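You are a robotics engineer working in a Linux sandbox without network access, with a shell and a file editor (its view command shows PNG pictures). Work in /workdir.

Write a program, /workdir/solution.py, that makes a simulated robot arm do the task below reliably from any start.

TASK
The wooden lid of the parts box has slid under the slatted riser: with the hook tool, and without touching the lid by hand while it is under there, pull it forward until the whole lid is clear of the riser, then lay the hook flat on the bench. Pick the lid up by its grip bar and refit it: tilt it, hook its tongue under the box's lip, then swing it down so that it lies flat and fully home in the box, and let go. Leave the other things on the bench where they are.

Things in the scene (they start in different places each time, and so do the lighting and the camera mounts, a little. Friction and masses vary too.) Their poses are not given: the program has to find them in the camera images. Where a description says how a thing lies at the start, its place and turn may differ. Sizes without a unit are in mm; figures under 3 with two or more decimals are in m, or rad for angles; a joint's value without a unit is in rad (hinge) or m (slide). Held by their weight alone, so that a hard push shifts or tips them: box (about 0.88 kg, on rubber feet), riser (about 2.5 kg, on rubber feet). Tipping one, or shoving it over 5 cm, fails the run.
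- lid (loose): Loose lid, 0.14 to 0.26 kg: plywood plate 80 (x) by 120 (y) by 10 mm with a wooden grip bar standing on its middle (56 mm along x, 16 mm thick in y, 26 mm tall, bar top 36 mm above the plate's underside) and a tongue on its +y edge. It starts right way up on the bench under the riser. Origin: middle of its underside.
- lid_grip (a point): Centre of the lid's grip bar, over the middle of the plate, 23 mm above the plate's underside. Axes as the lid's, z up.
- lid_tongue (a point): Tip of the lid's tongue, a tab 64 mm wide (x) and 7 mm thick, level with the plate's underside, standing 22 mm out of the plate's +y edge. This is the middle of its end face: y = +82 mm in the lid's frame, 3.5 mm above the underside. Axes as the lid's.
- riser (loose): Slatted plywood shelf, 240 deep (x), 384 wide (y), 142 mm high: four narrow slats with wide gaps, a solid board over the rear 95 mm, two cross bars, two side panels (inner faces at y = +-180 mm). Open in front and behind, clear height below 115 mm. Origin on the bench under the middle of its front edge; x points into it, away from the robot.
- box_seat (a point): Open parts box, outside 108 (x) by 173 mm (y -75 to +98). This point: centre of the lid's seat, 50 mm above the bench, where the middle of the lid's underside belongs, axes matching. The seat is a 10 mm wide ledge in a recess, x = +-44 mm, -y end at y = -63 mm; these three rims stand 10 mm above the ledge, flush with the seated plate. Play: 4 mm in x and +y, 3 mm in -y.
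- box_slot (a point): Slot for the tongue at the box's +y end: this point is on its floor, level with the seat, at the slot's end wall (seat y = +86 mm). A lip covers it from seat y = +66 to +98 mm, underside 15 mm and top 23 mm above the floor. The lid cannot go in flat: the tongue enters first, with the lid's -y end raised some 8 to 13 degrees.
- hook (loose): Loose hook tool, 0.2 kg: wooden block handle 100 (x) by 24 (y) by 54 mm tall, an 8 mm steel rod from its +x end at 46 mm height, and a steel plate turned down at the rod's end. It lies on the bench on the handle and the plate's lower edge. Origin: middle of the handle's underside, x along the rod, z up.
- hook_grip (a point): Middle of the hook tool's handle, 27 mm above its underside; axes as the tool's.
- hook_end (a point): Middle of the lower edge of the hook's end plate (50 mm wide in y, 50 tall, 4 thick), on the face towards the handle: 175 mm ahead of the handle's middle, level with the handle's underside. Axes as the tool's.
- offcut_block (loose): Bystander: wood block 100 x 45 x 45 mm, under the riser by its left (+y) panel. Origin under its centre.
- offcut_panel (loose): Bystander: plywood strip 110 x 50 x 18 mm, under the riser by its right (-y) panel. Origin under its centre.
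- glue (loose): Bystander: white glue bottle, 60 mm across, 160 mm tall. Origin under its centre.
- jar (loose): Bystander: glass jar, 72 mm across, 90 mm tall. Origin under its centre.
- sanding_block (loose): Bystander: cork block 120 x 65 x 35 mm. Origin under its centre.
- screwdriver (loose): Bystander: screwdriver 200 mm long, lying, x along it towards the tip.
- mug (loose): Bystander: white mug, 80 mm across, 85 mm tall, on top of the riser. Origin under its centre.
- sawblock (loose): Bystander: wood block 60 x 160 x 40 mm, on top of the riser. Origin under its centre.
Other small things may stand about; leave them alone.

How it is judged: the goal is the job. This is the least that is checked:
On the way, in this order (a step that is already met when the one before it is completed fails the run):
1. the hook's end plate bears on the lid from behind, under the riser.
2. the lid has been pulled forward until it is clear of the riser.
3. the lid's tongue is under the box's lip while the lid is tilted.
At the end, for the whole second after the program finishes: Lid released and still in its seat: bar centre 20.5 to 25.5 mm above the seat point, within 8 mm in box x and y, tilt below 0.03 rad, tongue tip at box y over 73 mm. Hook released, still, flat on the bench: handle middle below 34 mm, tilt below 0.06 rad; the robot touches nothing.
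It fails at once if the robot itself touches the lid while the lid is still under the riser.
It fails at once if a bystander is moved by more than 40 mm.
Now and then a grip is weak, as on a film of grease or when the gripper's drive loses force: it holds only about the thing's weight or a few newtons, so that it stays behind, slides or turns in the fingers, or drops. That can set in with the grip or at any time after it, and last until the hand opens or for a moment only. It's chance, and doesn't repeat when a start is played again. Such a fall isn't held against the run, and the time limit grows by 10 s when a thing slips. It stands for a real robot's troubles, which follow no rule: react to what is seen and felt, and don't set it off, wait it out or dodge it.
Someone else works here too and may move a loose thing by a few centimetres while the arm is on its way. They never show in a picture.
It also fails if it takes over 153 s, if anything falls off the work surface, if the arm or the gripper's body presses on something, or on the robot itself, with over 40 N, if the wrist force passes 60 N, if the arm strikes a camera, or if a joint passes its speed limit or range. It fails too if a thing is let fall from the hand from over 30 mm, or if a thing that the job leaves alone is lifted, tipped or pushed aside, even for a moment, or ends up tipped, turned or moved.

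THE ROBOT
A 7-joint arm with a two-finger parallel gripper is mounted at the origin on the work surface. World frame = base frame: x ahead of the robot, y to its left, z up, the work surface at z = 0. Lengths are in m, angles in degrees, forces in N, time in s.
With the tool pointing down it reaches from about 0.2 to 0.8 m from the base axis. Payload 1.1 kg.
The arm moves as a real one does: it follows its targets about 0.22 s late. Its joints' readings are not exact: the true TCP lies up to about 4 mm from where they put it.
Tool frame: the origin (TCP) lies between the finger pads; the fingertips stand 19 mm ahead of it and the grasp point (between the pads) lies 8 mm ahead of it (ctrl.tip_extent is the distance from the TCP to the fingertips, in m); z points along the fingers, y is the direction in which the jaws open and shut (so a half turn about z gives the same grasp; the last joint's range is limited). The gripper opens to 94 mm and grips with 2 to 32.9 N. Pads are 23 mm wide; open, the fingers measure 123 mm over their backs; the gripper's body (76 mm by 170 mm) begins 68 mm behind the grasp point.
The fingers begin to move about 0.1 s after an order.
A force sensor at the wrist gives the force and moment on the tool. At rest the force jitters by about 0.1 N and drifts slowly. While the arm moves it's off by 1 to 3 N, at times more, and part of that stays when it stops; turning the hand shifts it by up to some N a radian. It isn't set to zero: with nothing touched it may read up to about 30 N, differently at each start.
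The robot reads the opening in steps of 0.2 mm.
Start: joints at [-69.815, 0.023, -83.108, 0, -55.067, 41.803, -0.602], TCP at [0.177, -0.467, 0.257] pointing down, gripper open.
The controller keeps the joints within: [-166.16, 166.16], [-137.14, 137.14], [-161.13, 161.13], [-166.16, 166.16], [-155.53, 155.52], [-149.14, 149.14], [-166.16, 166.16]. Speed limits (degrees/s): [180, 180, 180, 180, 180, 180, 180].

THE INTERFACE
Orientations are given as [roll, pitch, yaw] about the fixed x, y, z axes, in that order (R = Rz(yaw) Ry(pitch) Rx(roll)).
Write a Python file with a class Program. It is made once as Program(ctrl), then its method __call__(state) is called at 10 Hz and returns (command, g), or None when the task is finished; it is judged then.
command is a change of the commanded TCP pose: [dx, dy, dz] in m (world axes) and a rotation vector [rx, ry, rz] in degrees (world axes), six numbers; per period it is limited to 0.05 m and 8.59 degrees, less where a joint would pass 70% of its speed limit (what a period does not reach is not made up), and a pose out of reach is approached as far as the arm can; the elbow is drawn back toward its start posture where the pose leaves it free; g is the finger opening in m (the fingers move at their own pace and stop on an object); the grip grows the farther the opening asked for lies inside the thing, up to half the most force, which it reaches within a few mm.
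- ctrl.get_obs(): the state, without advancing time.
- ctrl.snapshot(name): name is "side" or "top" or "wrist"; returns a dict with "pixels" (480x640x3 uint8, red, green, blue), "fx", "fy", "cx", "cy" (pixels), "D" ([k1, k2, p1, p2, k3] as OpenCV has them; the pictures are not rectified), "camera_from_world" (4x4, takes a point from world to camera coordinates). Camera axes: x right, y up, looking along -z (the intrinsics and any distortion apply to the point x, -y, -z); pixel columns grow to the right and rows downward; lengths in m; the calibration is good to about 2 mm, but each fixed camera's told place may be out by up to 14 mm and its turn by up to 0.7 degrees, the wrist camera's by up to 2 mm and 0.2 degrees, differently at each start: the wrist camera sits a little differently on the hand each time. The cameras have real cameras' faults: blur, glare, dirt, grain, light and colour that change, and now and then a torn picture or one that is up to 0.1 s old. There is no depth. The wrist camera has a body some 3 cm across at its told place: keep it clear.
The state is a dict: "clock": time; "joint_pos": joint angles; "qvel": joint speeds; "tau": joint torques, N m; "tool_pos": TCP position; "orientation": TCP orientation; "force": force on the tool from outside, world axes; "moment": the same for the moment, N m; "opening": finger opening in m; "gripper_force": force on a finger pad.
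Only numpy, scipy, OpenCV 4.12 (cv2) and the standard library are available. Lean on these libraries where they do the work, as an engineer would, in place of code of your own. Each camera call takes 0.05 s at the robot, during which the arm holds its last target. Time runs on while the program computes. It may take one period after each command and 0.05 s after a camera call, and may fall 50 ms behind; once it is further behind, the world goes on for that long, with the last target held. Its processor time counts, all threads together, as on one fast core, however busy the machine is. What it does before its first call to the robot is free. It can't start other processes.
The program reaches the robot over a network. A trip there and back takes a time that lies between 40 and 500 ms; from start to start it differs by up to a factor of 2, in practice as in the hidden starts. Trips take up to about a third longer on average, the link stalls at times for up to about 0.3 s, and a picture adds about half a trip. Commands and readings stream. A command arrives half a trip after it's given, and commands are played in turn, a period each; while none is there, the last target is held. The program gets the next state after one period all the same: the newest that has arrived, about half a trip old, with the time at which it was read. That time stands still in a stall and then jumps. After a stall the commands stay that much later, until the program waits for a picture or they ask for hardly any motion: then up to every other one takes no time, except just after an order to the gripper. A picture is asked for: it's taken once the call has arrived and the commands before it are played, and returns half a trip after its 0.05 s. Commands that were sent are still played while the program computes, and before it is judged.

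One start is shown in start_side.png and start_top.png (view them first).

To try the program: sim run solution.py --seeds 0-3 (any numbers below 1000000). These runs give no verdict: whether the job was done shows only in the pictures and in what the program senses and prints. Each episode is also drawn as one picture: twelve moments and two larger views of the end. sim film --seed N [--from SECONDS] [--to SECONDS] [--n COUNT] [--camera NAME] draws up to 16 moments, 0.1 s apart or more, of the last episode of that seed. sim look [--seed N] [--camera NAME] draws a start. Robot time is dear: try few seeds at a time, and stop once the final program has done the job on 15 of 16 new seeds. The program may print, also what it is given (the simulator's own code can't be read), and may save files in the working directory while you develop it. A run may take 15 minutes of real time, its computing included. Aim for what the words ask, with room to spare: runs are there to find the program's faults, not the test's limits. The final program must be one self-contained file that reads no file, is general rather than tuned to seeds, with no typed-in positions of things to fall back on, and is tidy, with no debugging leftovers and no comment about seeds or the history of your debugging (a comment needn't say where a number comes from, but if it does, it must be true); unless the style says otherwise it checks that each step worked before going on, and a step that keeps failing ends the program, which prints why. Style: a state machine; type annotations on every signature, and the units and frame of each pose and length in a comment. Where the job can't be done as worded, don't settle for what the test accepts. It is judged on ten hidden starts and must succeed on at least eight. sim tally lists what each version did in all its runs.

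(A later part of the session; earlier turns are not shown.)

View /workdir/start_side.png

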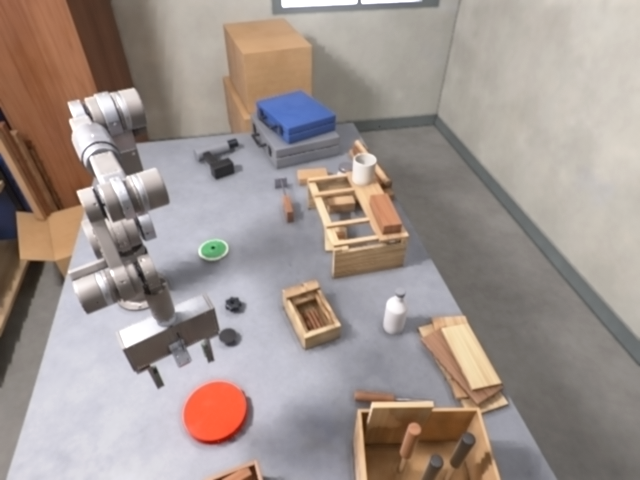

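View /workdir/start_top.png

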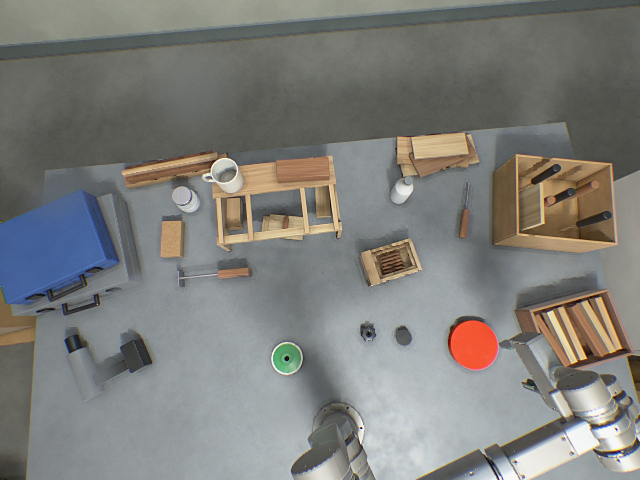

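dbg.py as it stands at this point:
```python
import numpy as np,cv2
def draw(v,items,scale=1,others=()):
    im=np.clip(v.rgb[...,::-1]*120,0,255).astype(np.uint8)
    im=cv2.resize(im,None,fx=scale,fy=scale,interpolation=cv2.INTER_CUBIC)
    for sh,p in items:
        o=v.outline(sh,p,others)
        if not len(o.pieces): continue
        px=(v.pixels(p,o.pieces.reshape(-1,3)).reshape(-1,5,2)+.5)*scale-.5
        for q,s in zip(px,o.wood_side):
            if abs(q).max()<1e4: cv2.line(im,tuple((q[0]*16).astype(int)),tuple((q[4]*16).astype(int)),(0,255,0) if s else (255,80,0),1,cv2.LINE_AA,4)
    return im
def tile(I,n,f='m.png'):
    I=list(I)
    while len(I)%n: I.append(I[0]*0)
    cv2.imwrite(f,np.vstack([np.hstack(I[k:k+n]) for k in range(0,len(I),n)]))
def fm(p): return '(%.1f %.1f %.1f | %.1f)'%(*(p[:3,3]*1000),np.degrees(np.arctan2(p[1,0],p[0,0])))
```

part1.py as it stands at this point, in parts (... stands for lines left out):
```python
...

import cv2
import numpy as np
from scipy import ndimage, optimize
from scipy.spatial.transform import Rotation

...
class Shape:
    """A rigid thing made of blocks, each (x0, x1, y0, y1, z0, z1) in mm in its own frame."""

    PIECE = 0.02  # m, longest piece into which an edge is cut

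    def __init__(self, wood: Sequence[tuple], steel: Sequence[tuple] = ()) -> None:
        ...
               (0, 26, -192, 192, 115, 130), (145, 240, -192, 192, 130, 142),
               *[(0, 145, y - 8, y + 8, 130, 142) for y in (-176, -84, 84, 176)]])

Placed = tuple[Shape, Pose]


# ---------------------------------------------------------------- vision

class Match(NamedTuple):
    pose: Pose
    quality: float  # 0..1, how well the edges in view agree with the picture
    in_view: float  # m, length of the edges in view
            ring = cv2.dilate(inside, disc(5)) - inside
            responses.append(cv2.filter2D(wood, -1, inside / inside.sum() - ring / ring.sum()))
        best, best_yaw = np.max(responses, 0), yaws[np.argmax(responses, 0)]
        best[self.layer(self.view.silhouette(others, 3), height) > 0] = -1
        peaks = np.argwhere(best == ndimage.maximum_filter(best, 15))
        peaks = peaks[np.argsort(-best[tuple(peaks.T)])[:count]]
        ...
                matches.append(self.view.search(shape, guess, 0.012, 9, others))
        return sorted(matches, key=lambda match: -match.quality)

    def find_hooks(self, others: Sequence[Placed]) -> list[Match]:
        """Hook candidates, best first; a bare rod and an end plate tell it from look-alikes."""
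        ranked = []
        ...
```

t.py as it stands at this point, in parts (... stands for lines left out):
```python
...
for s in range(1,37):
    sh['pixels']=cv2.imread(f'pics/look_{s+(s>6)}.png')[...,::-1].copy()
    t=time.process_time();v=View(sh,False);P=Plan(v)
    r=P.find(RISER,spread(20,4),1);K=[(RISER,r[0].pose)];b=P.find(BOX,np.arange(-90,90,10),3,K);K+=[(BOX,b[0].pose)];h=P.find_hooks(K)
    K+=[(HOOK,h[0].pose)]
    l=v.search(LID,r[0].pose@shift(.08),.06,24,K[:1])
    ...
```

```bash
cd /workdir; python3 - <<'E'
s=open('part1.py').read()
s=s.replace("best[self.layer(self.view.silhouette(others, 3), height) > 0] = -1","best[ndimage.binary_fill_holes(self.layer(self.view.silhouette(others, 3), height) > 0)] = -1")
s=s.replace("PIECE = 0.02 ","PIECE = 0.016 ").replace("from scipy import ndimage, optimize","from scipy import interpolate, ndimage, optimize")
s=s[:s.index("    def find_hooks")]
s+='''    def find_hooks(self, side: View, others: Sequence[Placed]) -> list[Match]:
        """Hook candidates, best first. The side view and the bare steel end tell it from look-alikes."""
        ranked = []
        for match in self.find(HOOK, np.arange(-90, 90, 10), 4, others):
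            steel = self.view.pixels(match.pose @ shift(z=0.046), patch(0.13, 0.19, -0.015, 0.015, 0.005))
            wood = cv2.remap(self.view.wood, steel[None], None, cv2.INTER_LINEAR).mean()
            from_side = side.search(HOOK, match.pose, 0.036, 3, others).quality if side else 0
            ranked.append(match._replace(quality=match.quality + 0.7 * from_side - max(wood, 0.0)))
        return sorted(ranked, key=lambda match: -match.quality)

    def clutter(self, known: Sequence[Placed]) -> Array:
        """Points (m, as this camera places them) where something other than the known things stands."""
        rgb = cv2.GaussianBlur(self.layer(self.view.rgb, 0.01), (0, 0), 1.2)
        coloured = np.linalg.norm(rgb - rgb.mean(2, keepdims=True), axis=2) > 0.1
        light = np.log(rgb.mean(2) + 0.3)
        edges = np.hypot(*np.gradient(light)) > 0.04
        near_known = np.any([self.room(footprints([thing])) < 0.03 + 0.8 * thing[0].high[:, 2].max()
                             for thing in known], 0)
        shadow = near_known & (light < cv2.blur(light, (61, 61)) + 0.08)
        busy = (coloured | edges & ~shadow).astype(np.uint8)
        busy[self.layer(self.view.silhouette(known, 7), 0.01) > 0] = 0
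        busy = ndimage.binary_fill_holes(cv2.morphologyEx(busy, cv2.MORPH_CLOSE, disc(3)))
        _, labels, stats, _ = cv2.connectedComponentsWithStats(busy.astype(np.uint8))
        cells = np.argwhere(busy & (stats[labels, cv2.CC_STAT_AREA] > 25))
        return np.c_[cells * self.CELL + self.CORNER, np.zeros(len(cells))]

    @classmethod
    def cells(cls, points: Array) -> tuple[Array, Array]:
        """Indices of the cells under the points (m, world)."""
        index = np.rint((points[..., :2] - cls.CORNER) / cls.CELL).astype(int)
        return np.clip(index[..., 0], 0, cls.SIZE[0] - 1), np.clip(index[..., 1], 0, cls.SIZE[1] - 1)

    @classmethod
    def room(cls, points: Array) -> Array:
        """Each cell's distance (m) from the area that the points cover, negative inside it."""
        taken = np.zeros(cls.SIZE, np.uint8)
        taken[cls.cells(points)] = 1
        taken = cv2.morphologyEx(taken, cv2.MORPH_CLOSE, disc(2))
        outside, inside = (cv2.distanceTransform(mask, cv2.DIST_L2, 5) for mask in (1 - taken, taken))
        return (outside - inside) * cls.CELL
'''
s=s.replace('''Placed = tuple[Shape, Pose]
''','''Placed = tuple[Shape, Pose]


def footprints(things: Sequence[Placed]) -> Array:
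    """Points (m, world) that cover the bench under the things."""
    return np.vstack([apply(pose, shape.footprint(0.004)) for shape, pose in things])
''')
open('part1.py','w').write(s)
E
cat > part2.py <<'E'


# ---------------------------------------------------------------- free space

def bezier(controls: Array, progress: Array) -> Array:
    """Points of the Bezier curve whose control points lie along the first axis."""
    return interpolate.BPoly(controls[:, None], [0.0, 1.0])(progress)


class FreeSpace:
    """Rates places and paths of the hand and its load by how near they come to other things."""

    def __init__(self, clutter: Array, low: Sequence[Placed], tall: Sequence[Placed]) -> None:
        self.load_room = Plan.room(np.vstack([clutter, footprints([*low, *tall])]))  # m
        self.body_room = Plan.room(footprints(tall))  # m

    def crowding(self, places: Pose, load: Array, body: Array) -> Array:
        """Cost of each place, near 0 when free; load and body are points (m) in the place's frame."""
        def nearness(room: Array, points: Array) -> Array:
            gaps = room[Plan.cells(apply(places, points))]
            return np.exp(-np.maximum(gaps, -0.02) / 0.009).sum(-1)

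        # The gripper's body passes over most clutter, whose height is not known.
        return (nearness(self.load_room, load) + nearness(self.body_room, body)
                + 0.003 * nearness(self.load_room, body))

    def route(self, start: Pose, goal: Pose, load: Array, body: Array, least_radius: float) -> Pose:
        """Two control poses for a clear Bezier path of the hand between two planar poses."""
        ends = np.array([[*pose[:2, 3], twist_of(pose)] for pose in (start, goal)])
        margin = np.array([0.2, 0.1, 70.0])  # m, m, degrees
        low = np.maximum(ends.min(0) - margin, [0.2, -0.6, -MAX_TWIST])
        high = np.minimum(ends.max(0) + margin, [0.7, 0.6, MAX_TWIST])

        def cost(trials: Array) -> Array:
            controls = np.empty((4, trials.shape[1], 3))
            controls[0], controls[3] = ends
            controls[1:3] = trials.reshape(2, 3, -1).transpose(0, 2, 1)
            controls[..., 2] += np.degrees(np.arctan2(controls[..., 1], controls[..., 0]))
            path = bezier(controls, np.linspace(0, 1, 32))
            strides = np.linalg.norm(np.diff(path, axis=0) * [1, 1, 0.003], axis=2)  # m
            x, y, yaw = np.moveaxis(path[1:], 2, 0)
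            cramped = np.exp((least_radius - np.hypot(x, y)) / 0.01)
            return (strides * (0.3 + cramped + self.crowding(planar(x, y, yaw), load, body))).sum(0)

        best = optimize.differential_evolution(cost, list(zip(low, high)) * 2, maxiter=30, popsize=8, rng=0,
                                               polish=False, vectorized=True, updating="deferred")
        x, y, twist = best.x.reshape(2, 3).T
        return planar(x, y, twist + np.degrees(np.arctan2(y, x)))


# ---------------------------------------------------------------- the arm

PERIOD = 0.1  # s between commands
MAX_TWIST = 150.0  # degrees of the last joint's range that are used
FAST, CARRY, SLOW, CREEP = 0.4, 0.2, 0.08, 0.004  # m/s, top speeds of the TCP
SPIN = 95.0  # degrees/s, top turning speed of the hand
TRAVEL_HEIGHT = 0.22  # m, TCP height at which the fingers clear the riser and the bottles
CAMERA = shift(0.0655, 0.01)  # m, hand frame: the point of the TCP's plane under the wrist camera

Steps = Generator[Command, None, Any]


class Slip(Exception):
    """The thing in the hand is not held as it was gripped."""


class Arm:
    """Motions and senses. Each motion is a generator that yields one command per period."""

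    def __init__(self, ctrl: Any) -> None:
        self.ctrl = ctrl
        self.readings: list[dict[str, Any]] = []
        self.sense(ctrl.get_obs())
        self.target = self.pose  # commanded hand pose
        self.jaws = 0.05  # m, commanded opening
        self.held_width: float | None = None  # m, while something is gripped

    def sense(self, state: dict[str, Any]) -> None:
        """Take in the newest state."""
        if not self.readings or state["clock"] > self.readings[-1]["clock"]:
            self.readings = [*self.readings[-9:], state]
        self.pose = shift(*state["tool_pos"]) @ turn("xyz", state["orientation"]) @ turn("y", 180)

    def recent(self, key: str, count: int = 3) -> Array:
        """Mean of the latest readings of one quantity."""
        return np.mean([reading[key] for reading in self.readings[-count:]], 0)

    def step(self, pose: Pose) -> Steps:
        """Command one hand pose; raises Slip if the jaws have lost their hold."""
        if self.held_width is not None and not self.holds(self.held_width):
            raise Slip("the jaws lost their hold")
        spin = Rotation.from_matrix(pose[:3, :3] @ self.target[:3, :3].T).as_rotvec(degrees=True)
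        change = np.r_[pose[:3, 3] - self.target[:3, 3], spin]
        self.target = pose
        yield change, self.jaws

    def holds(self, width: float) -> bool:
        """Whether the jaws press firmly on something of that width (m)."""
        return abs(self.recent("opening", 2) - width) < 0.004 and self.recent("gripper_force", 2) > 7.0

    def wait(self, seconds: float) -> Steps:
        for _ in range(round(seconds / PERIOD)):
            yield from self.step(self.target)

    def move(self, goal: Pose, speed: float, via: Sequence[Pose] = ()) -> Steps:
        """Move smoothly to the goal, along the Bezier curve that the via poses control."""
        poses = np.array([self.target, *via, goal])
        angles = Rotation.from_matrix(poses[:, :3, :3]).as_euler("ZYX", degrees=True)
        angles[:, 0] = bearing_of(poses) + twist_of(poses)  # never turn through the joint's stop
        share = np.linspace(0, 1, 200)
        controls = np.c_[poses[:, :3, 3], angles]
        path = bezier(controls, share)
        twist = path[:, 3] - np.degrees(np.arctan2(path[:, 1], path[:, 0]))
        strides = np.linalg.norm(np.diff(path[:, :3], axis=0), axis=1)
        turns = np.abs(np.diff(np.c_[path[:, 3], twist, 2.5 * path[:, 4:]], axis=0)).max(1)
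        clock = np.r_[0, np.cumsum(np.maximum(strides / speed, turns / SPIN) + 1e-9)]
        # A steady pace, eased in and out over half a second.
        pace = np.convolve(np.ones(int(clock[-1] / PERIOD) + 1), [1, 2, 2, 2, 1])
        for point in bezier(controls, np.interp(pace.cumsum() / pace.sum() * clock[-1], clock, share)):
            yield from self.step(shift(*point[:3]) @ turn("ZYX", point[3:]))

    def travel(self, goal: Pose) -> Steps:
        """Move the empty hand to a high pose, rising first."""
        raised = at_height(self.target, TRAVEL_HEIGHT)
        yield from self.move(goal, FAST, [raised, raised] if self.target[2, 3] < 0.19 else [])

    def settle(self) -> Steps:
        """Wait until the arm has caught up with its commands and is at rest."""
        for waited in range(25):
            yield from self.step(self.target)
            places = np.array([reading["tool_pos"] for reading in self.readings[-2:]])
            still = np.ptp(places, axis=0).max() < 0.0004 and np.abs(self.readings[-1]["qvel"]).max() < 1.5
            if still and waited >= 2 and (distance(self.pose, self.target) < 0.003 or waited >= 14):
                return

    def arrive(self) -> Steps:
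        """Settle in free air, and make up for whatever the arm fell short by."""
        goal = self.target
        yield from self.settle()
        self.target = self.pose
        if distance(self.pose, goal) > 0.004 or abs(yaw_of(relative(goal, self.pose))) > 1.5:
            yield from self.move(goal, SLOW)
            yield from self.settle()
            self.target = self.pose

    def feel(self, goal: Pose, speed: float, force: float) -> Steps:
        """Move straight towards the goal's position until that force (N) resists.

        Returns the hand pose at first contact, to which the arm eases back, or None.
        """
        start, rest = self.target, self.recent("force")
        way = goal[:3, 3] - start[:3, 3]
        length = np.linalg.norm(way)
        count = int(length / speed / PERIOD) + 1
        for index in range(1, count + 12):
            yield from self.step(shift(*way * min(index / count, 1.0)) @ start)
            pushes = [(rest - reading["force"]) @ way / length for reading in self.readings[-2:]]
            if min(pushes) > force or pushes[1] > 3 * force:
                first = self.readings[-2 if pushes[0] > force else -1]
                contact = shift(*(first["tool_pos"] - start[:3, 3])) @ start
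                yield from self.step(contact)
                return contact
            if index > count + 2 and (goal[:3, 3] - self.pose[:3, 3]) @ way / length < 0.0005:
                break
        return None

    def grip(self, width: float) -> Steps:
        """Close on a thing of that width (m); raises Slip if the hold is not firm."""
        self.jaws = 0.0
        for _ in range(25):
            yield from self.step(self.target)
            if self.holds(width):
                break
        self.held_width = width
        yield from self.wait(0.2)

    def release(self, opening: float) -> Steps:
        """Open the jaws that far (m)."""
        self.jaws, self.held_width = opening, None
        for _ in range(25):
            yield from self.step(self.target)
            if self.recent("opening", 1) > opening - 0.012:
                return

    def look(self, camera: str = "wrist") -> View:
        return View(self.ctrl.snapshot(camera), camera == "wrist")


def at_height(pose: Pose, height: float) -> Pose:
    """The pose moved up or down to that height (m) over the bench."""
    return shift(z=height - pose[2, 3]) @ pose


def viewpoint(place: Pose, height: float) -> Pose:
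    """Upright hand pose, the TCP at that height (m), that has the wrist camera over the place."""
    return at_height(on_bench(place) @ np.linalg.inv(CAMERA), height)


# ---------------------------------------------------------------- the job

HANDLE_WIDTH, BAR_WIDTH = 0.024, 0.016  # m, between the jaws
HANDLE_TOP, BAR_TOP = 0.054, 0.036  # m over the thing's underside
OPEN = 0.052  # m, opening with which either is approached
HOOK_END = shift(0.175)  # m, hook frame: middle of the end plate's lower edge
TONGUE = shift(y=0.082)  # m, lid frame: middle of the lower edge of the tongue's tip
SEAT = shift(z=0.05)  # m, box frame
LID_GRIP = shift(-0.003, 0.0, 0.034)  # m, lid frame: the hand on the bar
LEAN = 30.0  # degrees by which the hand leans back on the hook, to stay clear of the riser
NOSE_DOWN = 3.0  # degrees by which the hook dips while pulling, so that only its plate is low
LID_TILT = 10.5  # degrees by which the lid is tilted to enter
HOOK_HEIGHT = 0.03  # m over the bench at which the hook is carried
RISER_GAP = 0.02  # m, least distance of the leaning hand's TCP from the riser's front
PULLED_OUT = 0.1  # m in front of the riser to which the lid's middle is pulled
ENTRY, HOME = 0.059, 0.083  # m, seat frame: y of the tongue's tip before the lip, and at home
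SURE = 0.3  # least quality of a match that is believed
MAX_SETBACKS = 3  # failures of one step that are retried


class State(Enum):
    SURVEY = auto()
    INSPECT_RISER = auto()
    LOCATE_HOOK = auto()
    GRASP_HOOK = auto()
    TURN_HOOK = auto()
    AIM_HOOK = auto()
    REACH_BEHIND = auto()
    PULL = auto()
    PARK_HOOK = auto()
    LOCATE_BOX = auto()
    LOCATE_LID = auto()
    GRASP_LID = auto()
    CARRY_LID = auto()
    LOWER_TONGUE = auto()
    HOOK_TONGUE = auto()
    SWING_DOWN = auto()
    VERIFY = auto()
    RECOVER_HOOK = auto()
    RECOVER_LID = auto()
    DONE = auto()


class Setback(Exception):
    """A step did not work; the job goes on from the given state."""

    def __init__(self, reason: str, resume: State) -> None:
        super().__init__(reason)
        self.resume = resume


class Program:
    """The state machine. Each state is the method of its name, which returns the next state."""

    def __init__(self, ctrl: Any) -> None:
        self.arm = Arm(ctrl)
        self.riser = self.box = self.lid = self.hook = np.eye(4)  # latest estimates, set by the survey
        self.other_hooks: list[Pose] = []  # less likely places of the hook
        self.clutter = np.empty((0, 3))  # m, points as the top camera places them
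        self.top_poses: dict[Shape, Pose] = {}  # things as the top camera placed them
        self.top_error = np.eye(4)  # takes the top camera's places to the wrist camera's
        self.held: Shape | None = None
        self.grip = np.eye(4)  # hand pose in the frame of the held thing
        self.empty_moment = 0.0  # N m about the jaws' axis, before the hook is lifted
        self.hook_moment = 0.0  # N m that the lifted hook adds to it
        self.floor = 0.0  # m, seat frame: height at which the slot's floor was felt
        self.steps = self.run()

    def __call__(self, state: dict[str, Any]) -> Command | None:
        self.arm.sense(state)
        return next(self.steps, None)

    def run(self) -> Steps:
        state = State.SURVEY
        setbacks = dict.fromkeys(State, 0)
        while state is not State.DONE:
            try:
                state = yield from getattr(self, state.name.lower())()
            except (Setback, Slip) as trouble:
                setbacks[state] += 1
                if setbacks[state] > MAX_SETBACKS:
                    print(f"Giving up, {state.name} keeps failing: {trouble}")
                    return
                print(f"{state.name} failed: {trouble}")
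                if isinstance(trouble, Setback):
                    state = trouble.resume
                else:
                    state = State.RECOVER_HOOK if self.held is HOOK else State.RECOVER_LID
        print("Done: the lid is seated and the hook lies on the bench.")

    # ---- finding things

    def survey(self) -> Steps:
        """Find everything roughly with the fixed cameras."""
        yield from self.arm.wait(PERIOD)
        plan, side = Plan(self.arm.look("top")), self.arm.look("side")
        riser = plan.find(RISER, spread(28, 4), 2)[0]
        box = plan.find(BOX, np.arange(-90, 90, 10), 3, [(RISER, riser.pose)])[0]
        known = [(RISER, riser.pose), (BOX, box.pose)]
        hooks = plan.find_hooks(side, known)
        if min(riser.quality, box.quality, hooks[0].quality) < 0.4:
            raise Setback("riser, box and hook are not all in the top picture", State.SURVEY)
        self.riser, self.box = riser.pose, box.pose
        self.hook, *self.other_hooks = (match.pose for match in hooks[:3])
        self.lid = plan.view.search(LID, self.riser @ shift(0.08), 0.06, 24, known[:1]).pose
        known += [(HOOK, self.hook), (LID, self.lid)]
        self.top_poses, self.clutter = dict(known), plan.clutter(known)
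        return State.INSPECT_RISER

    def inspect_riser(self) -> Steps:
        """Measure the riser, and the lid through its slats or in front of it."""
        depth, side = relative(self.riser, self.lid)[:2, 3]  # m, riser frame
        over = shift(0.06 if depth > 0.0 else -0.03, np.clip(side, -0.02, 0.02))
        yield from self.arm.travel(viewpoint(self.riser @ over, 0.27))
        yield from self.arm.arrive()
        view = self.arm.look()
        riser = view.search(RISER, self.riser, 0.04, 3)
        correction = riser.pose @ np.linalg.inv(self.riser)
        lid = view.search(LID, correction @ self.lid, 0.06, 33, [(RISER, riser.pose), (HOOK, self.hook)])
        if riser.quality < 0.25 or lid.quality < SURE:
            raise Setback("the riser and the lid are not both seen", State.INSPECT_RISER)
        self.riser, self.lid = riser.pose, lid.pose
        if RISER in self.top_poses:
            self.top_error = shift(*(self.riser - self.top_poses.pop(RISER))[:3, 3])
            self.box, self.hook = self.top_error @ self.box, self.top_error @ self.hook
        return State.LOCATE_HOOK

    def locate_hook(self) -> Steps:
        """Measure the hook with the whole of it across the wrist picture."""
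        middle = self.hook @ shift(0.06)
        across = min((middle @ turn("z", angle) for angle in (-115, -90, -65, 65, 90, 115)),
                     key=lambda place: abs(twist_of(place)))
        yield from self.arm.travel(viewpoint(across, 0.24))
        yield from self.arm.arrive()
        for _ in range(2):
            hook = self.arm.look().search(HOOK, self.hook, 0.056, 24, [(RISER, self.riser)])
            if hook.quality > SURE:
                self.hook = hook.pose
                return State.GRASP_HOOK
        self.hook, *self.other_hooks = *self.other_hooks, self.hook
        raise Setback("the hook is not where it was expected", State.LOCATE_HOOK)

    # ---- working with the hook

    def lid_is_out(self) -> bool:
        """Whether the lid is far enough out of the riser for the upright hand to reach its bar."""
        corners = apply(relative(self.riser, self.lid), LID.footprint(1.0))
        return corners[:, 0].max() < -0.025 and relative(self.riser, self.lid)[0, 3] < 0.02 - PULLED_OUT

    def free_space(self, *low: Placed) -> FreeSpace:
        return FreeSpace(apply(self.top_error, self.clutter), low, [(RISER, self.riser), (BOX, self.box)])

    @staticmethod
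    def hook_outlines(grip: Pose) -> tuple[Array, Array]:
        """Points (m, hook frame) under the hook with the fingers, and under the gripper's body."""
        place = on_bench(grip)
        fingers = apply(place, patch(-0.012, 0.012, -0.036, 0.036, 0.03))
        back, front = (-0.11, 0.0) if tilt_of(grip) > 1.0 else (-0.038, 0.055)
        return np.vstack([HOOK.footprint(0.03), fingers]), apply(place, patch(back, front, -0.085, 0.085, 0.045))

    def choose_hook_grip(self) -> Pose:
        """Hand pose in the hook's frame: leaning back where there is room for it, otherwise upright."""
        spare = HOOK_END[0, 3] - self.depth_behind_lid() - RISER_GAP - 0.008  # m
        leaning = shift(np.clip(spare, -0.03, 0.025), 0.0, 0.041) @ turn("y", -LEAN)
        upright = shift(0.025, 0.0, 0.041)
        if abs(twist_of(self.hook)) > MAX_TWIST - 8:
            upright = upright @ turn("z", 180)
        space = self.free_space()

        def gap(room: Array, grip: Pose) -> float:
            return room[Plan.cells(apply(self.hook, self.hook_outlines(grip)[1]))].min()

        if gap(space.body_room, upright) < min(0.01, gap(space.body_room, leaning)):
            return leaning
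        in_reach = abs(twist_of(self.hook)) < 95 and np.hypot(*self.hook[:2, 3]) > 0.34
        return leaning if in_reach and gap(space.body_room, leaning) > 0.02 else upright

    def grasp_hook(self) -> Steps:
        """Look once more from close by, grip the handle and lift the hook."""
        grip = self.choose_hook_grip()
        yield from self.arm.move(self.hook @ turn("z", yaw_of(grip)) @ shift(-0.03, 0.0, 0.11), FAST,
                                 [at_height(self.hook @ on_bench(grip), self.arm.target[2, 3])])
        yield from self.arm.arrive()
        hook = self.arm.look().search(HOOK, self.hook, 0.04, 6, [(RISER, self.riser)])
        turned = abs(yaw_of(relative(self.hook, hook.pose)))
        if hook.quality < SURE or distance(hook.pose, self.hook) > 0.008 or turned > 5:
            raise Setback("the hook has moved", State.LOCATE_HOOK)
        self.hook = planar(*hook.pose[:2, 3], yaw_of(self.hook))
        yield from self.reach_over(self.hook, grip, HANDLE_TOP, State.LOCATE_HOOK)
        self.empty_moment = self.jaw_moment()
        self.held, self.grip = HOOK, grip
        yield from self.arm.grip(HANDLE_WIDTH)
        yield from self.arm.move(shift(z=HOOK_HEIGHT) @ self.arm.target, SLOW)
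        yield from self.arm.settle()
        self.hook_moment = self.jaw_moment() - self.empty_moment
        if self.lid_is_out():
            return State.PARK_HOOK
        if tilt_of(grip) < 1.0:
            return State.TURN_HOOK
        behind, aside = relative(self.lid, self.hook @ HOOK_END)[:2, 3]  # m, lid frame
        return State.REACH_BEHIND if behind > 0.025 and abs(aside) < 0.08 else State.AIM_HOOK

    def reach_over(self, thing: Pose, grip: Pose, top: float, retry: State) -> Steps:
        """Lower the open fingers round a thing, pausing to feel whether they land on its top (m)."""
        entering = thing @ at_height(grip, top + self.arm.ctrl.tip_extent - 0.001)
        above = thing @ at_height(grip, top + 0.04)
        yield from self.arm.move(above, CARRY)
        yield from self.arm.move(entering, SLOW)
        free = self.arm.recent("force", 5)
        yield from self.arm.settle()
        if self.arm.recent("force", 1)[2] - free[2] > 8.0:
            yield from self.arm.move(above, SLOW)
            raise Setback("the fingers landed on something", retry)
        self.arm.target = self.arm.pose
        yield from self.arm.move(thing @ grip, SLOW)
        yield from self.arm.settle()

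    def jaw_moment(self) -> float:
        """Wrist moment (N m) about the jaws' axis."""
        return float(self.arm.recent("moment") @ self.arm.pose[:3, 1])

    def check_hook_hangs(self) -> None:
        """Raise Slip if the hook's weight no longer hangs on the wrist as it did when lifted."""
        if abs(self.jaw_moment() - self.empty_moment - self.hook_moment) > 1.0:
            raise Slip("the hook has turned in the fingers")

    def held_pose(self) -> Pose:
        """Where the held thing is commanded to be."""
        return self.arm.target @ np.linalg.inv(self.grip)

    def carry_hook(self, goal: Pose, space: FreeSpace) -> Steps:
        """Carry the hook at its present height, round other things, to above a pose on the bench."""
        flat = on_bench(self.grip)
        load, body = (apply(np.linalg.inv(flat), points) for points in self.hook_outlines(self.grip))
        least_radius = 0.33 if tilt_of(self.grip) > 1.0 else 0.27  # m from the base
        via = space.route(on_bench(self.arm.target), goal @ flat, load, body, least_radius)
        hand = shift(z=self.held_pose()[2, 3]) @ relative(flat, self.grip)
        yield from self.arm.move(goal @ flat @ hand, CARRY, via @ hand)

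    def lay_hook(self, places: Pose, dislike: Array, space: FreeSpace) -> Steps:
        """Lay the hook down on the best of the places, given each one's extra cost."""
        crowding = space.crowding(places, *self.hook_outlines(self.grip))
        self.hook = places[np.argmin(crowding + dislike)]
        yield from self.carry_hook(self.hook, space)
        yield from self.arm.move(shift(z=0.006) @ self.hook @ self.grip, SLOW)
        yield from self.arm.move(self.hook @ self.grip, 0.015)
        yield from self.let_go()

    def let_go(self) -> Steps:
        """Open the hand and lift it clear."""
        yield from self.arm.wait(0.2)
        yield from self.arm.release(OPEN)
        self.held = None
        yield from self.arm.move(shift(z=0.06) @ self.arm.target, CARRY)

    def turn_hook(self) -> Steps:
        """Lay the hook down pointing away from the robot, where the leaning hand can take it."""
        places = planar_grid(np.arange(0.34, 0.5, 0.015), spread(0.3, 0.02), spread(80, 8))
        places = places[(np.abs(twist_of(places)) < 75) & (np.abs(twist_of(places @ self.grip)) < MAX_TWIST - 5)
                        & (np.hypot(places[:, 0, 3], places[:, 1, 3]) > 0.37)]
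        space = self.free_space()
        leaning = space.crowding(places, *self.hook_outlines(turn("y", -LEAN)))
        way = np.linalg.norm(places[:, :2, 3] - self.hook[:2, 3], axis=1)  # m
        swing = np.abs(twist_of(places @ self.grip) - twist_of(self.arm.target))  # degrees
        yield from self.lay_hook(places, leaning + 0.1 * way + 0.0005 * swing, space)
        return State.GRASP_HOOK

    def depth_behind_lid(self) -> float:
        """Riser x (m) at which the hook's plate comes down clear behind the lid."""
        lid = relative(self.riser, self.lid)
        points = apply(lid, LID.footprint(0.004))
        return points[np.abs(points[:, 1] - lid[1, 3]) < 0.03, 0].max() + 0.01

    def hand_for_plate(self, depth: float, side: float, height: float, dip: float = 0.0) -> Pose:
        """Hand pose that has the hook's end there (m, riser frame), dipping by that many degrees."""
        return self.riser @ shift(depth, side, height) @ turn("y", dip) @ relative(HOOK_END, self.grip)

    def lane(self) -> float:
        """Riser y (m) along which the plate passes beside the lid's bar, on the roomier side."""
        lid = relative(self.riser, self.lid)
        offset = 0.044 + 0.028 * abs(lid[1, 0])
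        return lid[1, 3] - np.copysign(offset, lid[1, 3])

    def aim_hook(self) -> Steps:
        """Bring the hook to the riser's opening and see whether the lid is still where it was."""
        end = relative(self.riser, self.held_pose() @ HOOK_END)
        front = min(relative(self.riser, self.lid)[0, 3] - 0.06, -0.025)  # m, riser x
        if end[0, 3] > front and abs(end[1, 3]) < 0.16:
            yield from self.arm.move(shift(*self.riser[:3, 0] * (front - end[0, 3])) @ self.arm.target, SLOW)
        goal = self.riser @ shift(front, self.lane()) @ np.linalg.inv(HOOK_END)
        yield from self.carry_hook(goal, self.free_space())
        yield from self.arm.arrive()
        self.check_hook_hangs()
        for short in (0.04, 0.015):  # m short of the lid's middle
            depth = relative(self.riser, self.lid)[0, 3] - short
            yield from self.arm.move(self.hand_for_plate(depth, self.lane(), HOOK_HEIGHT + 0.012), 0.12)
            yield from self.arm.settle()
            lid = self.look_past_hook()
            if lid.quality > SURE and lid.in_view > 0.15:
                if distance(lid.pose, self.lid) > 0.008:
                    self.lid = lid.pose
                return State.REACH_BEHIND
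        yield from self.arm.move(self.hand_for_plate(front, self.lane(), HOOK_HEIGHT), SLOW)
        raise Setback("the lid is not seen ahead of the hook", State.RECOVER_HOOK)

    def look_past_hook(self) -> Match:
        """Find the lid in the wrist picture while the hook is held."""
        return self.arm.look().search(LID, self.lid, 0.044, 18, [(RISER, self.riser), (HOOK, self.held_pose())])

    def reach_behind(self) -> Steps:
        """Take the plate past the bar and lower it to the bench behind the lid."""
        depth, side = self.depth_behind_lid(), relative(self.riser, self.lid)[1, 3]
        end = relative(self.riser, self.held_pose() @ HOOK_END)
        if depth - HOOK_END[0, 3] + self.grip[0, 3] > -RISER_GAP:
            yield from self.arm.move(self.hand_for_plate(-0.025, end[1, 3], end[2, 3]), SLOW)
            raise Setback("the lid lies too deep for this grip", State.RECOVER_HOOK)
        yield from self.arm.move(self.hand_for_plate(depth, end[1, 3], end[2, 3]), 0.12)
        yield from self.arm.move(self.hand_for_plate(depth, side, 0.018, NOSE_DOWN), SLOW)
        yield from self.arm.settle()
        self.check_hook_hangs()
        contact = yield from self.arm.feel(self.hand_for_plate(depth, side, -0.004, NOSE_DOWN), 0.01, 0.7)
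        height = (self.held_pose() @ HOOK_END)[2, 3]
        if contact is None:
            raise Slip("the hook's plate was not felt on the bench")
        yield from self.arm.move(self.hand_for_plate(depth, side, height + 0.003, NOSE_DOWN), SLOW)
        return State.PULL

    def pull(self) -> Steps:
        """Draw the lid out of the riser, along the line with the most room, and see that it came."""
        start = self.held_pose()
        _, side, height = relative(self.riser, start @ HOOK_END)[:3, 3]  # m, riser frame
        depth = LID.high[0, 0] - PULLED_OUT
        drifts = spread(0.03, 0.005)
        ends = self.riser @ planar(depth, side + drifts, 0.0) @ np.linalg.inv(HOOK_END)
        side += drifts[np.argmin(self.free_space().crowding(ends, *self.hook_outlines(self.grip)) + 5 * abs(drifts))]
        try:
            yield from self.arm.move(self.hand_for_plate(depth, side, height, NOSE_DOWN), 0.06)
            yield from self.arm.move(self.hand_for_plate(depth + 0.01, side, 0.045), SLOW,
                                     [self.hand_for_plate(depth + 0.012, side, height, NOSE_DOWN)])
        finally:
            self.lid = on_bench(self.held_pose() @ HOOK_END @ shift(-0.05))
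        yield from self.arm.settle()
        lid = self.look_past_hook()
        if lid.quality < SURE:
            raise Setback("the lid did not come with the hook", State.RECOVER_HOOK)
        self.lid = lid.pose
        self.check_hook_hangs()
        if not self.lid_is_out():
            raise Setback("the lid is not clear of the riser", State.REACH_BEHIND)
        return State.PARK_HOOK

    def park_hook(self) -> Steps:
        """Lay the hook on a free part of the bench, away from the lid's way to the box."""
        places = planar_grid(np.arange(0.3, 0.52, 0.015), spread(0.4, 0.02), spread(80, 10))
        places = places[(np.abs(twist_of(places)) < 60) & (np.abs(twist_of(places @ self.grip)) < MAX_TWIST)
                        & (np.hypot(places[:, 0, 3], places[:, 1, 3]) > 0.36)]
        away = np.sign(self.lid[1, 3] - self.box[1, 3])
        beside = (away * (apply(places, HOOK.footprint(1.0))[..., 1] - self.lid[1, 3])).min(1)  # m
        way = np.linalg.norm(places[:, :2, 3] - self.held_pose()[:2, 3], axis=1)  # m
        dislike = 30 * np.maximum(0.13 - beside, 0) + 0.3 * way + 0.0005 * np.abs(twist_of(places))
        yield from self.arm.move(at_height(self.held_pose(), 0.045) @ self.grip, SLOW)
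        yield from self.lay_hook(places, dislike, self.free_space())
        yield from self.arm.move(viewpoint(self.hook @ shift(0.02), 0.2), FAST)
        yield from self.arm.arrive()
        hook = self.arm.look().search(HOOK, self.hook, 0.04, 12)
        if hook.quality < SURE:
            raise Setback("the hook is not seen lying where it was put", State.LOCATE_HOOK)
        self.hook = hook.pose
        return State.LOCATE_BOX

    def recover_hook(self) -> Steps:
        """Set the hook down where it is, to look at everything again and take a fresh grip."""
        self.arm.held_width = None
        self.hook = on_bench(self.held_pose())
        yield from self.arm.move(shift(z=max(self.held_pose()[2, 3], 0.01)) @ self.hook @ self.grip, SLOW)
        yield from self.arm.settle()
        if self.arm.recent("opening", 1) > HANDLE_WIDTH / 2:
            yield from self.arm.feel(self.hook @ self.grip, 0.015, 4.0)
        yield from self.let_go()
        near_lid = distance(self.hook @ HOOK_END, self.lid) < 0.15
        return State.INSPECT_RISER if near_lid else State.LOCATE_HOOK

    # ---- refitting the lid

    def locate_box(self) -> Steps:
        """Measure the box from straight above."""
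        for _ in range(3):
            yield from self.arm.travel(viewpoint(self.box @ shift(-0.008, 0.01), TRAVEL_HEIGHT))
            yield from self.arm.arrive()
            box = self.arm.look().search(BOX, self.box, 0.048, 15, [(LID, self.lid)])
            if box.quality > SURE:
                centred = distance(box.pose, self.box) < 0.02
                self.box = box.pose
                if centred:
                    return State.LOCATE_LID
        raise Setback("the box is not seen", State.LOCATE_BOX)

    def locate_lid(self) -> Steps:
        """Measure the lid lying flat on the bench."""
        yield from self.arm.travel(viewpoint(self.lid, 0.19))
        yield from self.arm.arrive()
        lid = self.arm.look().search(LID, on_bench(self.lid), 0.056, 27, [(RISER, self.riser)])
        if lid.quality < SURE:
            raise Setback("the lid is not where it was expected", State.RECOVER_LID)
        self.lid = lid.pose
        return State.GRASP_LID

    def grasp_lid(self) -> Steps:
        """Look once more from close by, then grip the bar."""
        if not self.lid_is_out() and abs(relative(self.riser, self.lid)[1, 3]) < 0.15 and self.lid[2, 3] == 0:
            raise Setback("the lid is too near the riser to be gripped", State.LOCATE_HOOK)
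        if self.lid[2, 3] == 0:
            yield from self.arm.move(viewpoint(self.lid, 0.1), FAST)
            yield from self.arm.arrive()
            lid = self.arm.look().search(LID, self.lid, 0.04, 12, [(RISER, self.riser)])
            if lid.quality < SURE or distance(lid.pose, self.lid) > 0.008:
                raise Setback("the lid has moved", State.LOCATE_LID)
            self.lid = lid.pose
        yield from self.reach_over(self.lid, LID_GRIP, BAR_TOP, State.RECOVER_LID)
        self.held = LID
        along, _, height = relative(self.lid, self.arm.pose)[:3, 3]  # the jaws centre the bar in y
        self.grip = shift(along, 0.0, height)
        yield from self.arm.grip(BAR_WIDTH)
        return State.CARRY_LID

    def hand_for_tongue(self, y: float, z: float, tilt: float = LID_TILT) -> Pose:
        """Hand pose that has the tongue's tip there (m, seat frame), the lid tilted (degrees)."""
        return self.box @ SEAT @ shift(0.0, y, z) @ turn("x", -tilt) @ relative(TONGUE, self.grip)

    def tongue(self) -> Array:
        """Where the tongue's tip is commanded to be (m, seat frame)."""
        return relative(self.box @ SEAT, self.held_pose() @ TONGUE)[:3, 3]

    def carry_lid(self) -> Steps:
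        """Bring the lid, tilted, over the box, and measure both in one picture."""
        hover = shift(*self.box[:3, 0] * -0.008) @ self.hand_for_tongue(ENTRY, 0.036)
        raised = at_height(self.arm.target, hover[2, 3] + 0.005)
        yield from self.arm.move(raised, 0.12)
        yield from self.arm.move(hover, CARRY)
        yield from self.arm.arrive()
        for _ in range(2):
            view = self.arm.look()
            lid = view.search(LID, self.held_pose(), 0.008, 0)
            box = view.search(BOX, self.box, 0.008, 0, [(LID, lid.pose)])
            lid_agrees = lid.quality > SURE and distance(lid.pose, self.held_pose()) < 0.0045
            if lid_agrees and box.quality > SURE and distance(box.pose, self.box) < 0.005:
                self.grip, self.box = relative(lid.pose, self.arm.target), box.pose
                return State.LOWER_TONGUE
        if not lid_agrees:
            raise Slip("the lid has shifted in the fingers")
        yield from self.arm.move(viewpoint(self.box, 0.18), CARRY)
        yield from self.arm.arrive()
        box = self.arm.look().search(BOX, self.box, 0.056, 21, [(LID, self.held_pose())])
        if box.quality > SURE:
            self.box = box.pose
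        raise Setback("the box has moved", State.CARRY_LID)

    def lower_tongue(self) -> Steps:
        """Lower the tongue in front of the lip until it touches the slot's floor."""
        yield from self.arm.move(self.hand_for_tongue(ENTRY, 0.008), 0.05, [self.hand_for_tongue(ENTRY, 0.03)])
        yield from self.arm.settle()
        contact = yield from self.arm.feel(self.hand_for_tongue(ENTRY, -0.006), CREEP, 0.8)
        self.floor = self.tongue()[2]
        if contact is None or self.floor > 0.0045:
            raise Setback("the tongue did not come down on the slot's floor", State.RECOVER_LID)
        return State.HOOK_TONGUE

    def hook_tongue(self) -> Steps:
        """Slide the tongue under the lip, just above the floor."""
        height = self.floor + 0.002
        yield from self.arm.move(self.hand_for_tongue(self.tongue()[1], height), SLOW)
        yield from self.arm.wait(0.9)
        yield from self.arm.feel(self.hand_for_tongue(HOME, height), 0.01, 3.0)
        if self.tongue()[1] < HOME - 0.004:
            raise Setback("the tongue stuck on its way under the lip", State.RECOVER_LID)
        return State.SWING_DOWN

    def swing_down(self) -> Steps:
        """Swing the lid down about its tongue, feel for the seat, and let go."""
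        rest = self.arm.recent("force")
        for tilt in np.arange(LID_TILT, -0.1, -0.5):
            yield from self.arm.step(self.hand_for_tongue(HOME, self.floor + 0.003, tilt))
            if self.arm.recent("force", 2)[2] - rest[2] > 5.0:
                raise Setback("the lid came down on the rim", State.RECOVER_LID)
        yield from self.arm.settle()
        yield from self.arm.feel(self.hand_for_tongue(HOME, self.floor - 0.002, 0.0), CREEP / 2, 1.2)
        self.lid = self.held_pose()
        yield from self.let_go()
        return State.VERIFY

    def verify(self) -> Steps:
        """See from above that the lid lies within the recess."""
        yield from self.arm.move(viewpoint(self.box @ shift(-0.008, 0.01), 0.2), FAST)
        yield from self.arm.arrive()
        for _ in range(2):
            view = self.arm.look()
            box = view.search(BOX, self.box, 0.008, 3, [(LID, self.box @ SEAT)])
            lid = view.search(LID, box.pose @ SEAT, 0.028, 6, [(BOX, box.pose)])
            if min(box.quality, lid.quality) > SURE and is_seated(lid.pose, box.pose):
                return State.DONE
        raise Setback("the lid is not seated", State.RECOVER_LID)

    def recover_lid(self) -> Steps:
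        yield from self.arm.wait(0.1)
        return State.DONE


def is_seated(lid: Pose, box: Pose) -> bool:
    """Whether the lid lies flat within the box's recess."""
    offset = relative(box @ SEAT, lid)
    return np.abs(offset[:3, 3]).max() < 0.005 and abs(yaw_of(offset)) < 5 and tilt_of(offset) < 2.5
E
cat > devtail.py <<'E'

import pickle as _pk, time as _tm
_P=Program
def _fm(p): return '(%.1f %.1f %.1f|%.1f)'%(*(p[:3,3]*1000),yaw_of(p))
_NM={id(LID):'LID',id(HOOK):'HOOK',id(BOX):'BOX',id(RISER):'RISER'}
class _C:
    def __init__(s,c,o): s.c=c;s.o=o;s.tip_extent=c.tip_extent
    def get_obs(s): return s.c.get_obs()
    def snapshot(s,n):
        d=s.c.snapshot(n); s.o.pics.append([n,d,s.o.cur,s.o.t,[]]); return d
class Program(_P):
    def __init__(s,c):
        s.pics=[];s.log=[];s.cur='';s.t=0
        super().__init__(_C(c,s))
        if not hasattr(View,'_s'): View._s=View.search; Plan._f=Plan.find_hooks; Arm._feel=Arm.feel
        def search(v,shape,guess,reach,swing,others=()):
            m=View._s(v,shape,guess,reach,swing,others)
            if s.pics[-1][0]=='wrist':
                s.pics[-1][4].append((_NM[id(shape)],guess,reach,swing,[(_NM[id(a)],b) for a,b in others],tuple(m)))
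                print('   #%d'%(len(s.pics)-1),_NM[id(shape)],_fm(m.pose),'d',_fm(relative(guess,m.pose)),'q%.2f v%.2f'%m[1:])
            return m
        View.search=search
        def fh(p,*a):
            r=Plan._f(p,*a);print('   hooks',*[_fm(m.pose)+'%.2f'%m.quality for m in r[:2]]);return r
        Plan.find_hooks=fh
        def feel(a,*k):
            r=yield from Arm._feel(a,*k)
            print('   feel',r is not None,(s.tongue() if s.held is LID else (s.held_pose()@HOOK_END)[:3,3]).round(4));return r
        Arm.feel=feel
        for st in State:
            if st is not State.DONE: setattr(s,st.name.lower(),s.wrap(st,getattr(s,st.name.lower())))
    def check_hook_hangs(s):
        print('   moment %.3f now %.3f'%(s.hook_moment,s.jaw_moment()-s.empty_moment)); super().check_hook_hangs()
    def wrap(s,st,f):
        def g():
            s.cur=st.name;print('%.1f'%s.t,st.name,'%.3f'%s.hook_moment if st.name in('TURN_HOOK','AIM_HOOK') else '');return f()
        return g
    def save(s):
        _pk.dump((s.log,s.pics),open('data/run_%d.pkl'%(int(abs(s.pics[0][1]['camera_from_world'][0][3])*1e7)%100000),'wb'))
    def __call__(s,st):
        s.t=st['clock']
        try: c=super().__call__(st)
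        except Exception: s.save(); raise
        s.log.append((s.cur,st,s.arm.target))
        if c is None or (s.t>148 and len(s.log)%30==0):
            s.save()
        if c is None: print('id',int(abs(s.pics[0][1]['camera_from_world'][0][3])*1e7)%100000,'qmax',np.abs([l[1]['joint_pos'] for l in s.log]).max(0).round())
        return c
E
cat > show.py <<'E'
import sys,pickle,solution as S
from dbg import *
l,p=pickle.load(open('data/run_%s.pkl'%sys.argv[1],'rb'));I=[]
for i,(n,d,cur,t,ms) in enumerate(p):
    if n!='wrist' or (len(sys.argv)>2 and i<int(sys.argv[2])): continue
    im=draw(S.View(d,True),[(getattr(S,m[0]),m[5][0]) for m in ms][-2:])[:300].copy()
    I.append(cv2.putText(im,'#%d %s %.1f'%(i,cur,t),(5,290),0,.6,(0,255,255),2))
tile(I,3)
E
cat part1.py part2.py > solution.py; echo 'cat solution.py devtail.py > dev.py; sim run dev.py --seeds $1' > go.sh
sed -i 's/P.find_hooks(K)/P.find_hooks(None,K)/; /^l,p=pickle/,$d' t.py; OMP_NUM_THREADS=1 python3 t.py | cut -c1-90;  bash go.sh 1
```

```text
1 0.90s (474.9 352.7 0.0 | -8.2) 0.57 (472.9 352.5 0.0 | 173.9) 0.33 (53.6 -4.6 0.0 | -3.4
2 0.83s (486.0 370.7 0.0 | -110.8) 0.71 (486.3 371.9 0.0 | 69.6) 0.59 (56.6 8.3 0.0 | -10.
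3 0.79s (503.2 -225.0 0.0 | -2.2) 0.59 (581.3 -472.1 0.0 | -0.7) 0.48 (53.7 -3.9 0.0 | -7.
4 0.73s (438.7 500.2 0.0 | -67.3) 0.71 (438.7 501.6 0.0 | 102.9) 0.42 (56.4 -4.3 0.0 | -8.
5 0.70s (496.4 -333.0 0.0 | -7.2) 0.57 (621.6 -449.1 0.0 | -4.5) 0.38 (51.4 -5.8 0.0 | -10
6 0.70s (391.0 -421.8 0.0 | 104.1) 0.61 (390.7 -423.2 0.0 | -76.0) 0.43 (63.8 3.9 0.0 | -3
7 0.71s (508.1 -350.7 0.0 | 174.3) 0.58 (519.4 -475.5 0.0 | -6.9) 0.45 (50.3 15.3 0.0 | 8.
8 0.71s (463.9 382.5 0.0 | -146.2) 0.53 (624.9 -440.0 0.0 | -7.7) 0.42 (61.5 -4.8 0.0 | -3
9 0.72s (477.6 245.9 0.0 | 38.5) 0.68 (589.1 -455.7 0.0 | -0.6) 0.47 (57.1 15.2 0.0 | 10.8
10 0.76s (472.1 -226.2 0.0 | 51.7) 0.71 (472.3 -227.7 0.0 | -128.9) 0.37 (58.6 -14.0 0.0 |
11 0.69s (387.3 -424.5 0.0 | 10.4) 0.42 (388.7 -424.2 0.0 | -161.6) 0.34 (53.4 18.6 0.0 | 
12 0.68s (438.5 451.6 0.0 | -153.0) 0.64 (583.8 -464.8 0.0 | -9.5) 0.47 (54.3 -11.4 0.0 | 
13 0.68s (479.0 -275.9 0.0 | 15.0) 0.68 (675.0 533.5 0.0 | 160.8) 0.44 (52.7 17.0 0.0 | -1
14 0.65s (398.2 -344.5 0.0 | 29.8) 0.59 (589.8 -447.1 0.0 | -4.4) 0.55 (59.9 2.5 0.0 | 6.3
15 0.64s (440.7 -130.9 0.0 | -89.1) 0.74 (587.9 -459.1 0.0 | -10.0) 0.44 (55.9 -13.2 0.0 |
16 0.68s (350.8 -330.6 0.0 | 33.9) 0.64 (471.9 -400.6 0.0 | -14.9) 0.45 (59.7 -40.5 0.0 | 
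17 0.65s (566.8 -257.5 0.0 | -165.0) 0.67 (574.0 -258.5 0.0 | 1.1) 0.43 (53.3 -4.3 0.0 | 2
18 0.65s (544.6 -374.0 0.0 | 157.3) 0.56 (620.4 -491.0 0.0 | -29.8) 0.36 (65.4 1.4 0.0 | 0
19 0.64s (562.2 -376.6 0.0 | -172.3) 0.72 (564.9 -375.8 0.0 | 3.4) 0.49 (54.7 8.7 0.0 | 1.
20 0.66s (378.6 317.6 0.0 | 5.3) 0.62 (518.2 -442.9 0.0 | 26.3) 0.41 (58.3 -16.6 0.0 | 12.
21 0.65s (531.5 245.7 0.0 | 146.3) 0.65 (648.5 -459.9 0.0 | 0.8) 0.48 (56.0 18.0 0.0 | -10
22 0.67s (456.3 -329.2 0.0 | 24.2) 0.63 (717.9 456.1 0.0 | -84.7) 0.43 (38.3 42.7 0.0 | -2
23 0.67s (515.6 -301.6 0.0 | 33.9) 0.70 (648.6 514.7 0.0 | 90.5) 0.31 (59.8 -39.3 0.0 | 6.
24 0.66s (385.9 -274.8 0.0 | -14.7) 0.69 (380.8 -272.8 0.0 | 162.6) 0.49 (56.9 2.1 0.0 | -
25 0.67s (465.9 349.2 0.0 | 5.2) 0.68 (583.4 -461.1 0.0 | 9.6) 0.45 (51.6 -13.1 0.0 | 6.4)
26 0.67s (444.8 -310.9 0.0 | -5.3) 0.55 (623.0 467.6 0.0 | -102.3) 0.38 (63.5 -0.2 0.0 | -
27 0.68s (569.0 353.0 0.0 | 104.8) 0.65 (607.3 -435.6 0.0 | 5.2) 0.34 (63.6 12.6 0.0 | -7.
28 0.69s (485.6 237.6 0.0 | 14.4) 0.68 (528.9 -433.9 0.0 | -1.9) 0.55 (51.6 -7.1 0.0 | 11.
29 0.67s (496.8 328.5 0.0 | -12.9) 0.76 (631.3 431.3 0.0 | -80.2) 0.41 (52.9 -21.3 0.0 | -
30 0.67s (410.1 -308.8 0.0 | -5.0) 0.78 (544.8 -450.5 0.0 | 7.7) 0.50 (56.9 17.0 0.0 | -9.
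31 0.68s (451.9 -346.9 0.0 | 14.6) 0.58 (554.8 -434.0 0.0 | -25.8) 0.39 (57.7 -17.2 0.0 | 
32 0.69s (496.8 373.5 0.0 | 0.9) 0.62 (589.7 -454.0 0.0 | -4.1) 0.38 (62.0 20.8 0.0 | 3.9)
33 0.74s (478.6 -428.7 0.0 | 83.6) 0.59 (478.1 -426.1 0.0 | -90.3) 0.32 (59.0 -7.4 0.0 | -
34 0.69s (552.7 -401.0 0.0 | 167.0) 0.58 (585.7 -464.5 0.0 | 7.1) 0.58 (54.7 10.1 0.0 | 8.
35 0.78s (333.5 -357.4 0.0 | 4.8) 0.59 (516.9 -434.8 0.0 | -11.0) 0.32 (52.1 -22.4 0.0 | 1
36 0.83s (657.0 -277.0 0.0 | -111.2) 0.56 (696.9 -414.0 0.0 | -168.8) 0.35 (56.5 0.7 0.0 |
seed 1: ran (106.41 s, 1.43 s of it while the program computed)
  peaks (forces smoothed over 0.04 s; joint_speed as a share of its limit): {'wrist_N': 6.36, 'joint_speed': 0.51}
  printed:
    0.0 SURVEY 
       hooks (473.7 352.6 0.0|-8.2)0.97 (599.9 477.3 0.0|-80.8)0.64
    0.0 INSPECT_RISER 
       #2 RISER (585.5 36.7 0.0|0.8) d (6.2 -17.6 0.0|-0.8) q0.43 v2.19
       #2 LID (644.3 31.5 0.0|-0.6) d (5.3 -1.1 0.0|2.1) q0.39 v0.75
    5.4 LOCATE_HOOK 
       #3 HOOK (478.5 333.9 0.0|-9.3) d (-1.6 -1.5 0.0|-1.0) q0.51 v0.93
    8.6 GRASP_HOOK 
       #4 HOOK (481.4 331.8 0.0|-1.9) d (3.2 -1.6 0.0|7.4) q0.43 v0.22
    GRASP_HOOK failed: the hook has moved
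    12.3 LOCATE_HOOK 
       #5 HOOK (478.4 333.7 0.0|-8.8) d (-0.1 -0.2 0.0|0.4) q0.50 v0.93
    16.0 GRASP_HOOK 
       #6 HOOK (481.6 332.2 0.0|-3.6) d (3.4 -1.0 0.0|5.2) q0.43 v0.22
    GRASP_HOOK failed: the hook has moved
    19.6 LOCATE_HOOK 
       #7 HOOK (478.5 333.9 0.0|-8.7) d (0.1 0.1 0.0|0.1) q0.50 v0.93
    23.3 GRASP_HOOK 
       #8 HOOK (481.4 333.5 0.0|-6.1) d (2.9 0.0 0.0|2.6) q0.43 v0.22
    35.4 AIM_HOOK 0.167
       moment 0.167 now 0.176
       #9 LID (642.5 29.9 0.0|-0.8) d (-1.8 -1.7 0.0|-0.2) q0.50 v0.51
    40.7 REACH_BEHIND 
       moment 0.167 now 0.126
       feel True [ 0.6954  0.0322 -0.0014]
    48.4 PULL 
       #10 LID (491.4 28.4 0.0|1.4) d (5.8 -0.8 0.0|0.6) q0.53 v0.56
       moment 0.167 now 0.171
    53.6 PARK_HOOK 
       #11 HOOK (391.0 201.4 0.0|40.9) d (1.6 0.4 0.0|0.9) q0.60 v0.29
    62.3 LOCATE_BOX 
       #12 BOX (437.2 -296.5 0.0|-6.7) d (2.4 -3.2 0.0|-0.6) q0.62 v1.46
    66.1 LOCATE_LID 
       #13 LID (490.4 29.9 0.0|1.0) d (-0.9 1.5 0.0|-0.4) q0.54 v0.70
    69.6 GRASP_LID 
       #14 LID (490.5 28.9 0.0|0.8) d (0.0 -1.0 0.0|-0.2) q0.50 v0.70
    78.7 CARRY_LID 
       #15 LID (425.4 -315.1 100.2|-6.6) d (-1.1 1.2 0.0|0.0) q0.49 v0.34
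       #15 BOX (437.5 -296.3 0.0|-6.6) d (0.3 0.2 0.0|0.1) q0.59 v0.58
    83.3 LOWER_TONGUE 
       feel True [ 0.0002  0.0586 -0.0003]
    89.3 HOOK_TONGUE 
       feel False [-0.      0.083   0.0017]
    94.3 SWING_DOWN 
       feel True [ 0.0007  0.0823 -0.    ]
    102.1 VERIFY 
       #16 BOX (437.8 -296.4 0.0|-6.7) d (0.3 -0.1 0.0|-0.1) q0.63 v1.10
       #16 LID (438.7 -295.6 50.0|-6.7) d (0.8 0.9 0.0|-0.1) q0.38 v0.64
    Done: the lid is seated and the hook lies on the bench.
    id 46959 qmax [ 70.  45. 143.  33.  62.  48.  75.]
seed 1 drawn, picture: /workdir/pics/film_4_1.png
1 run
```

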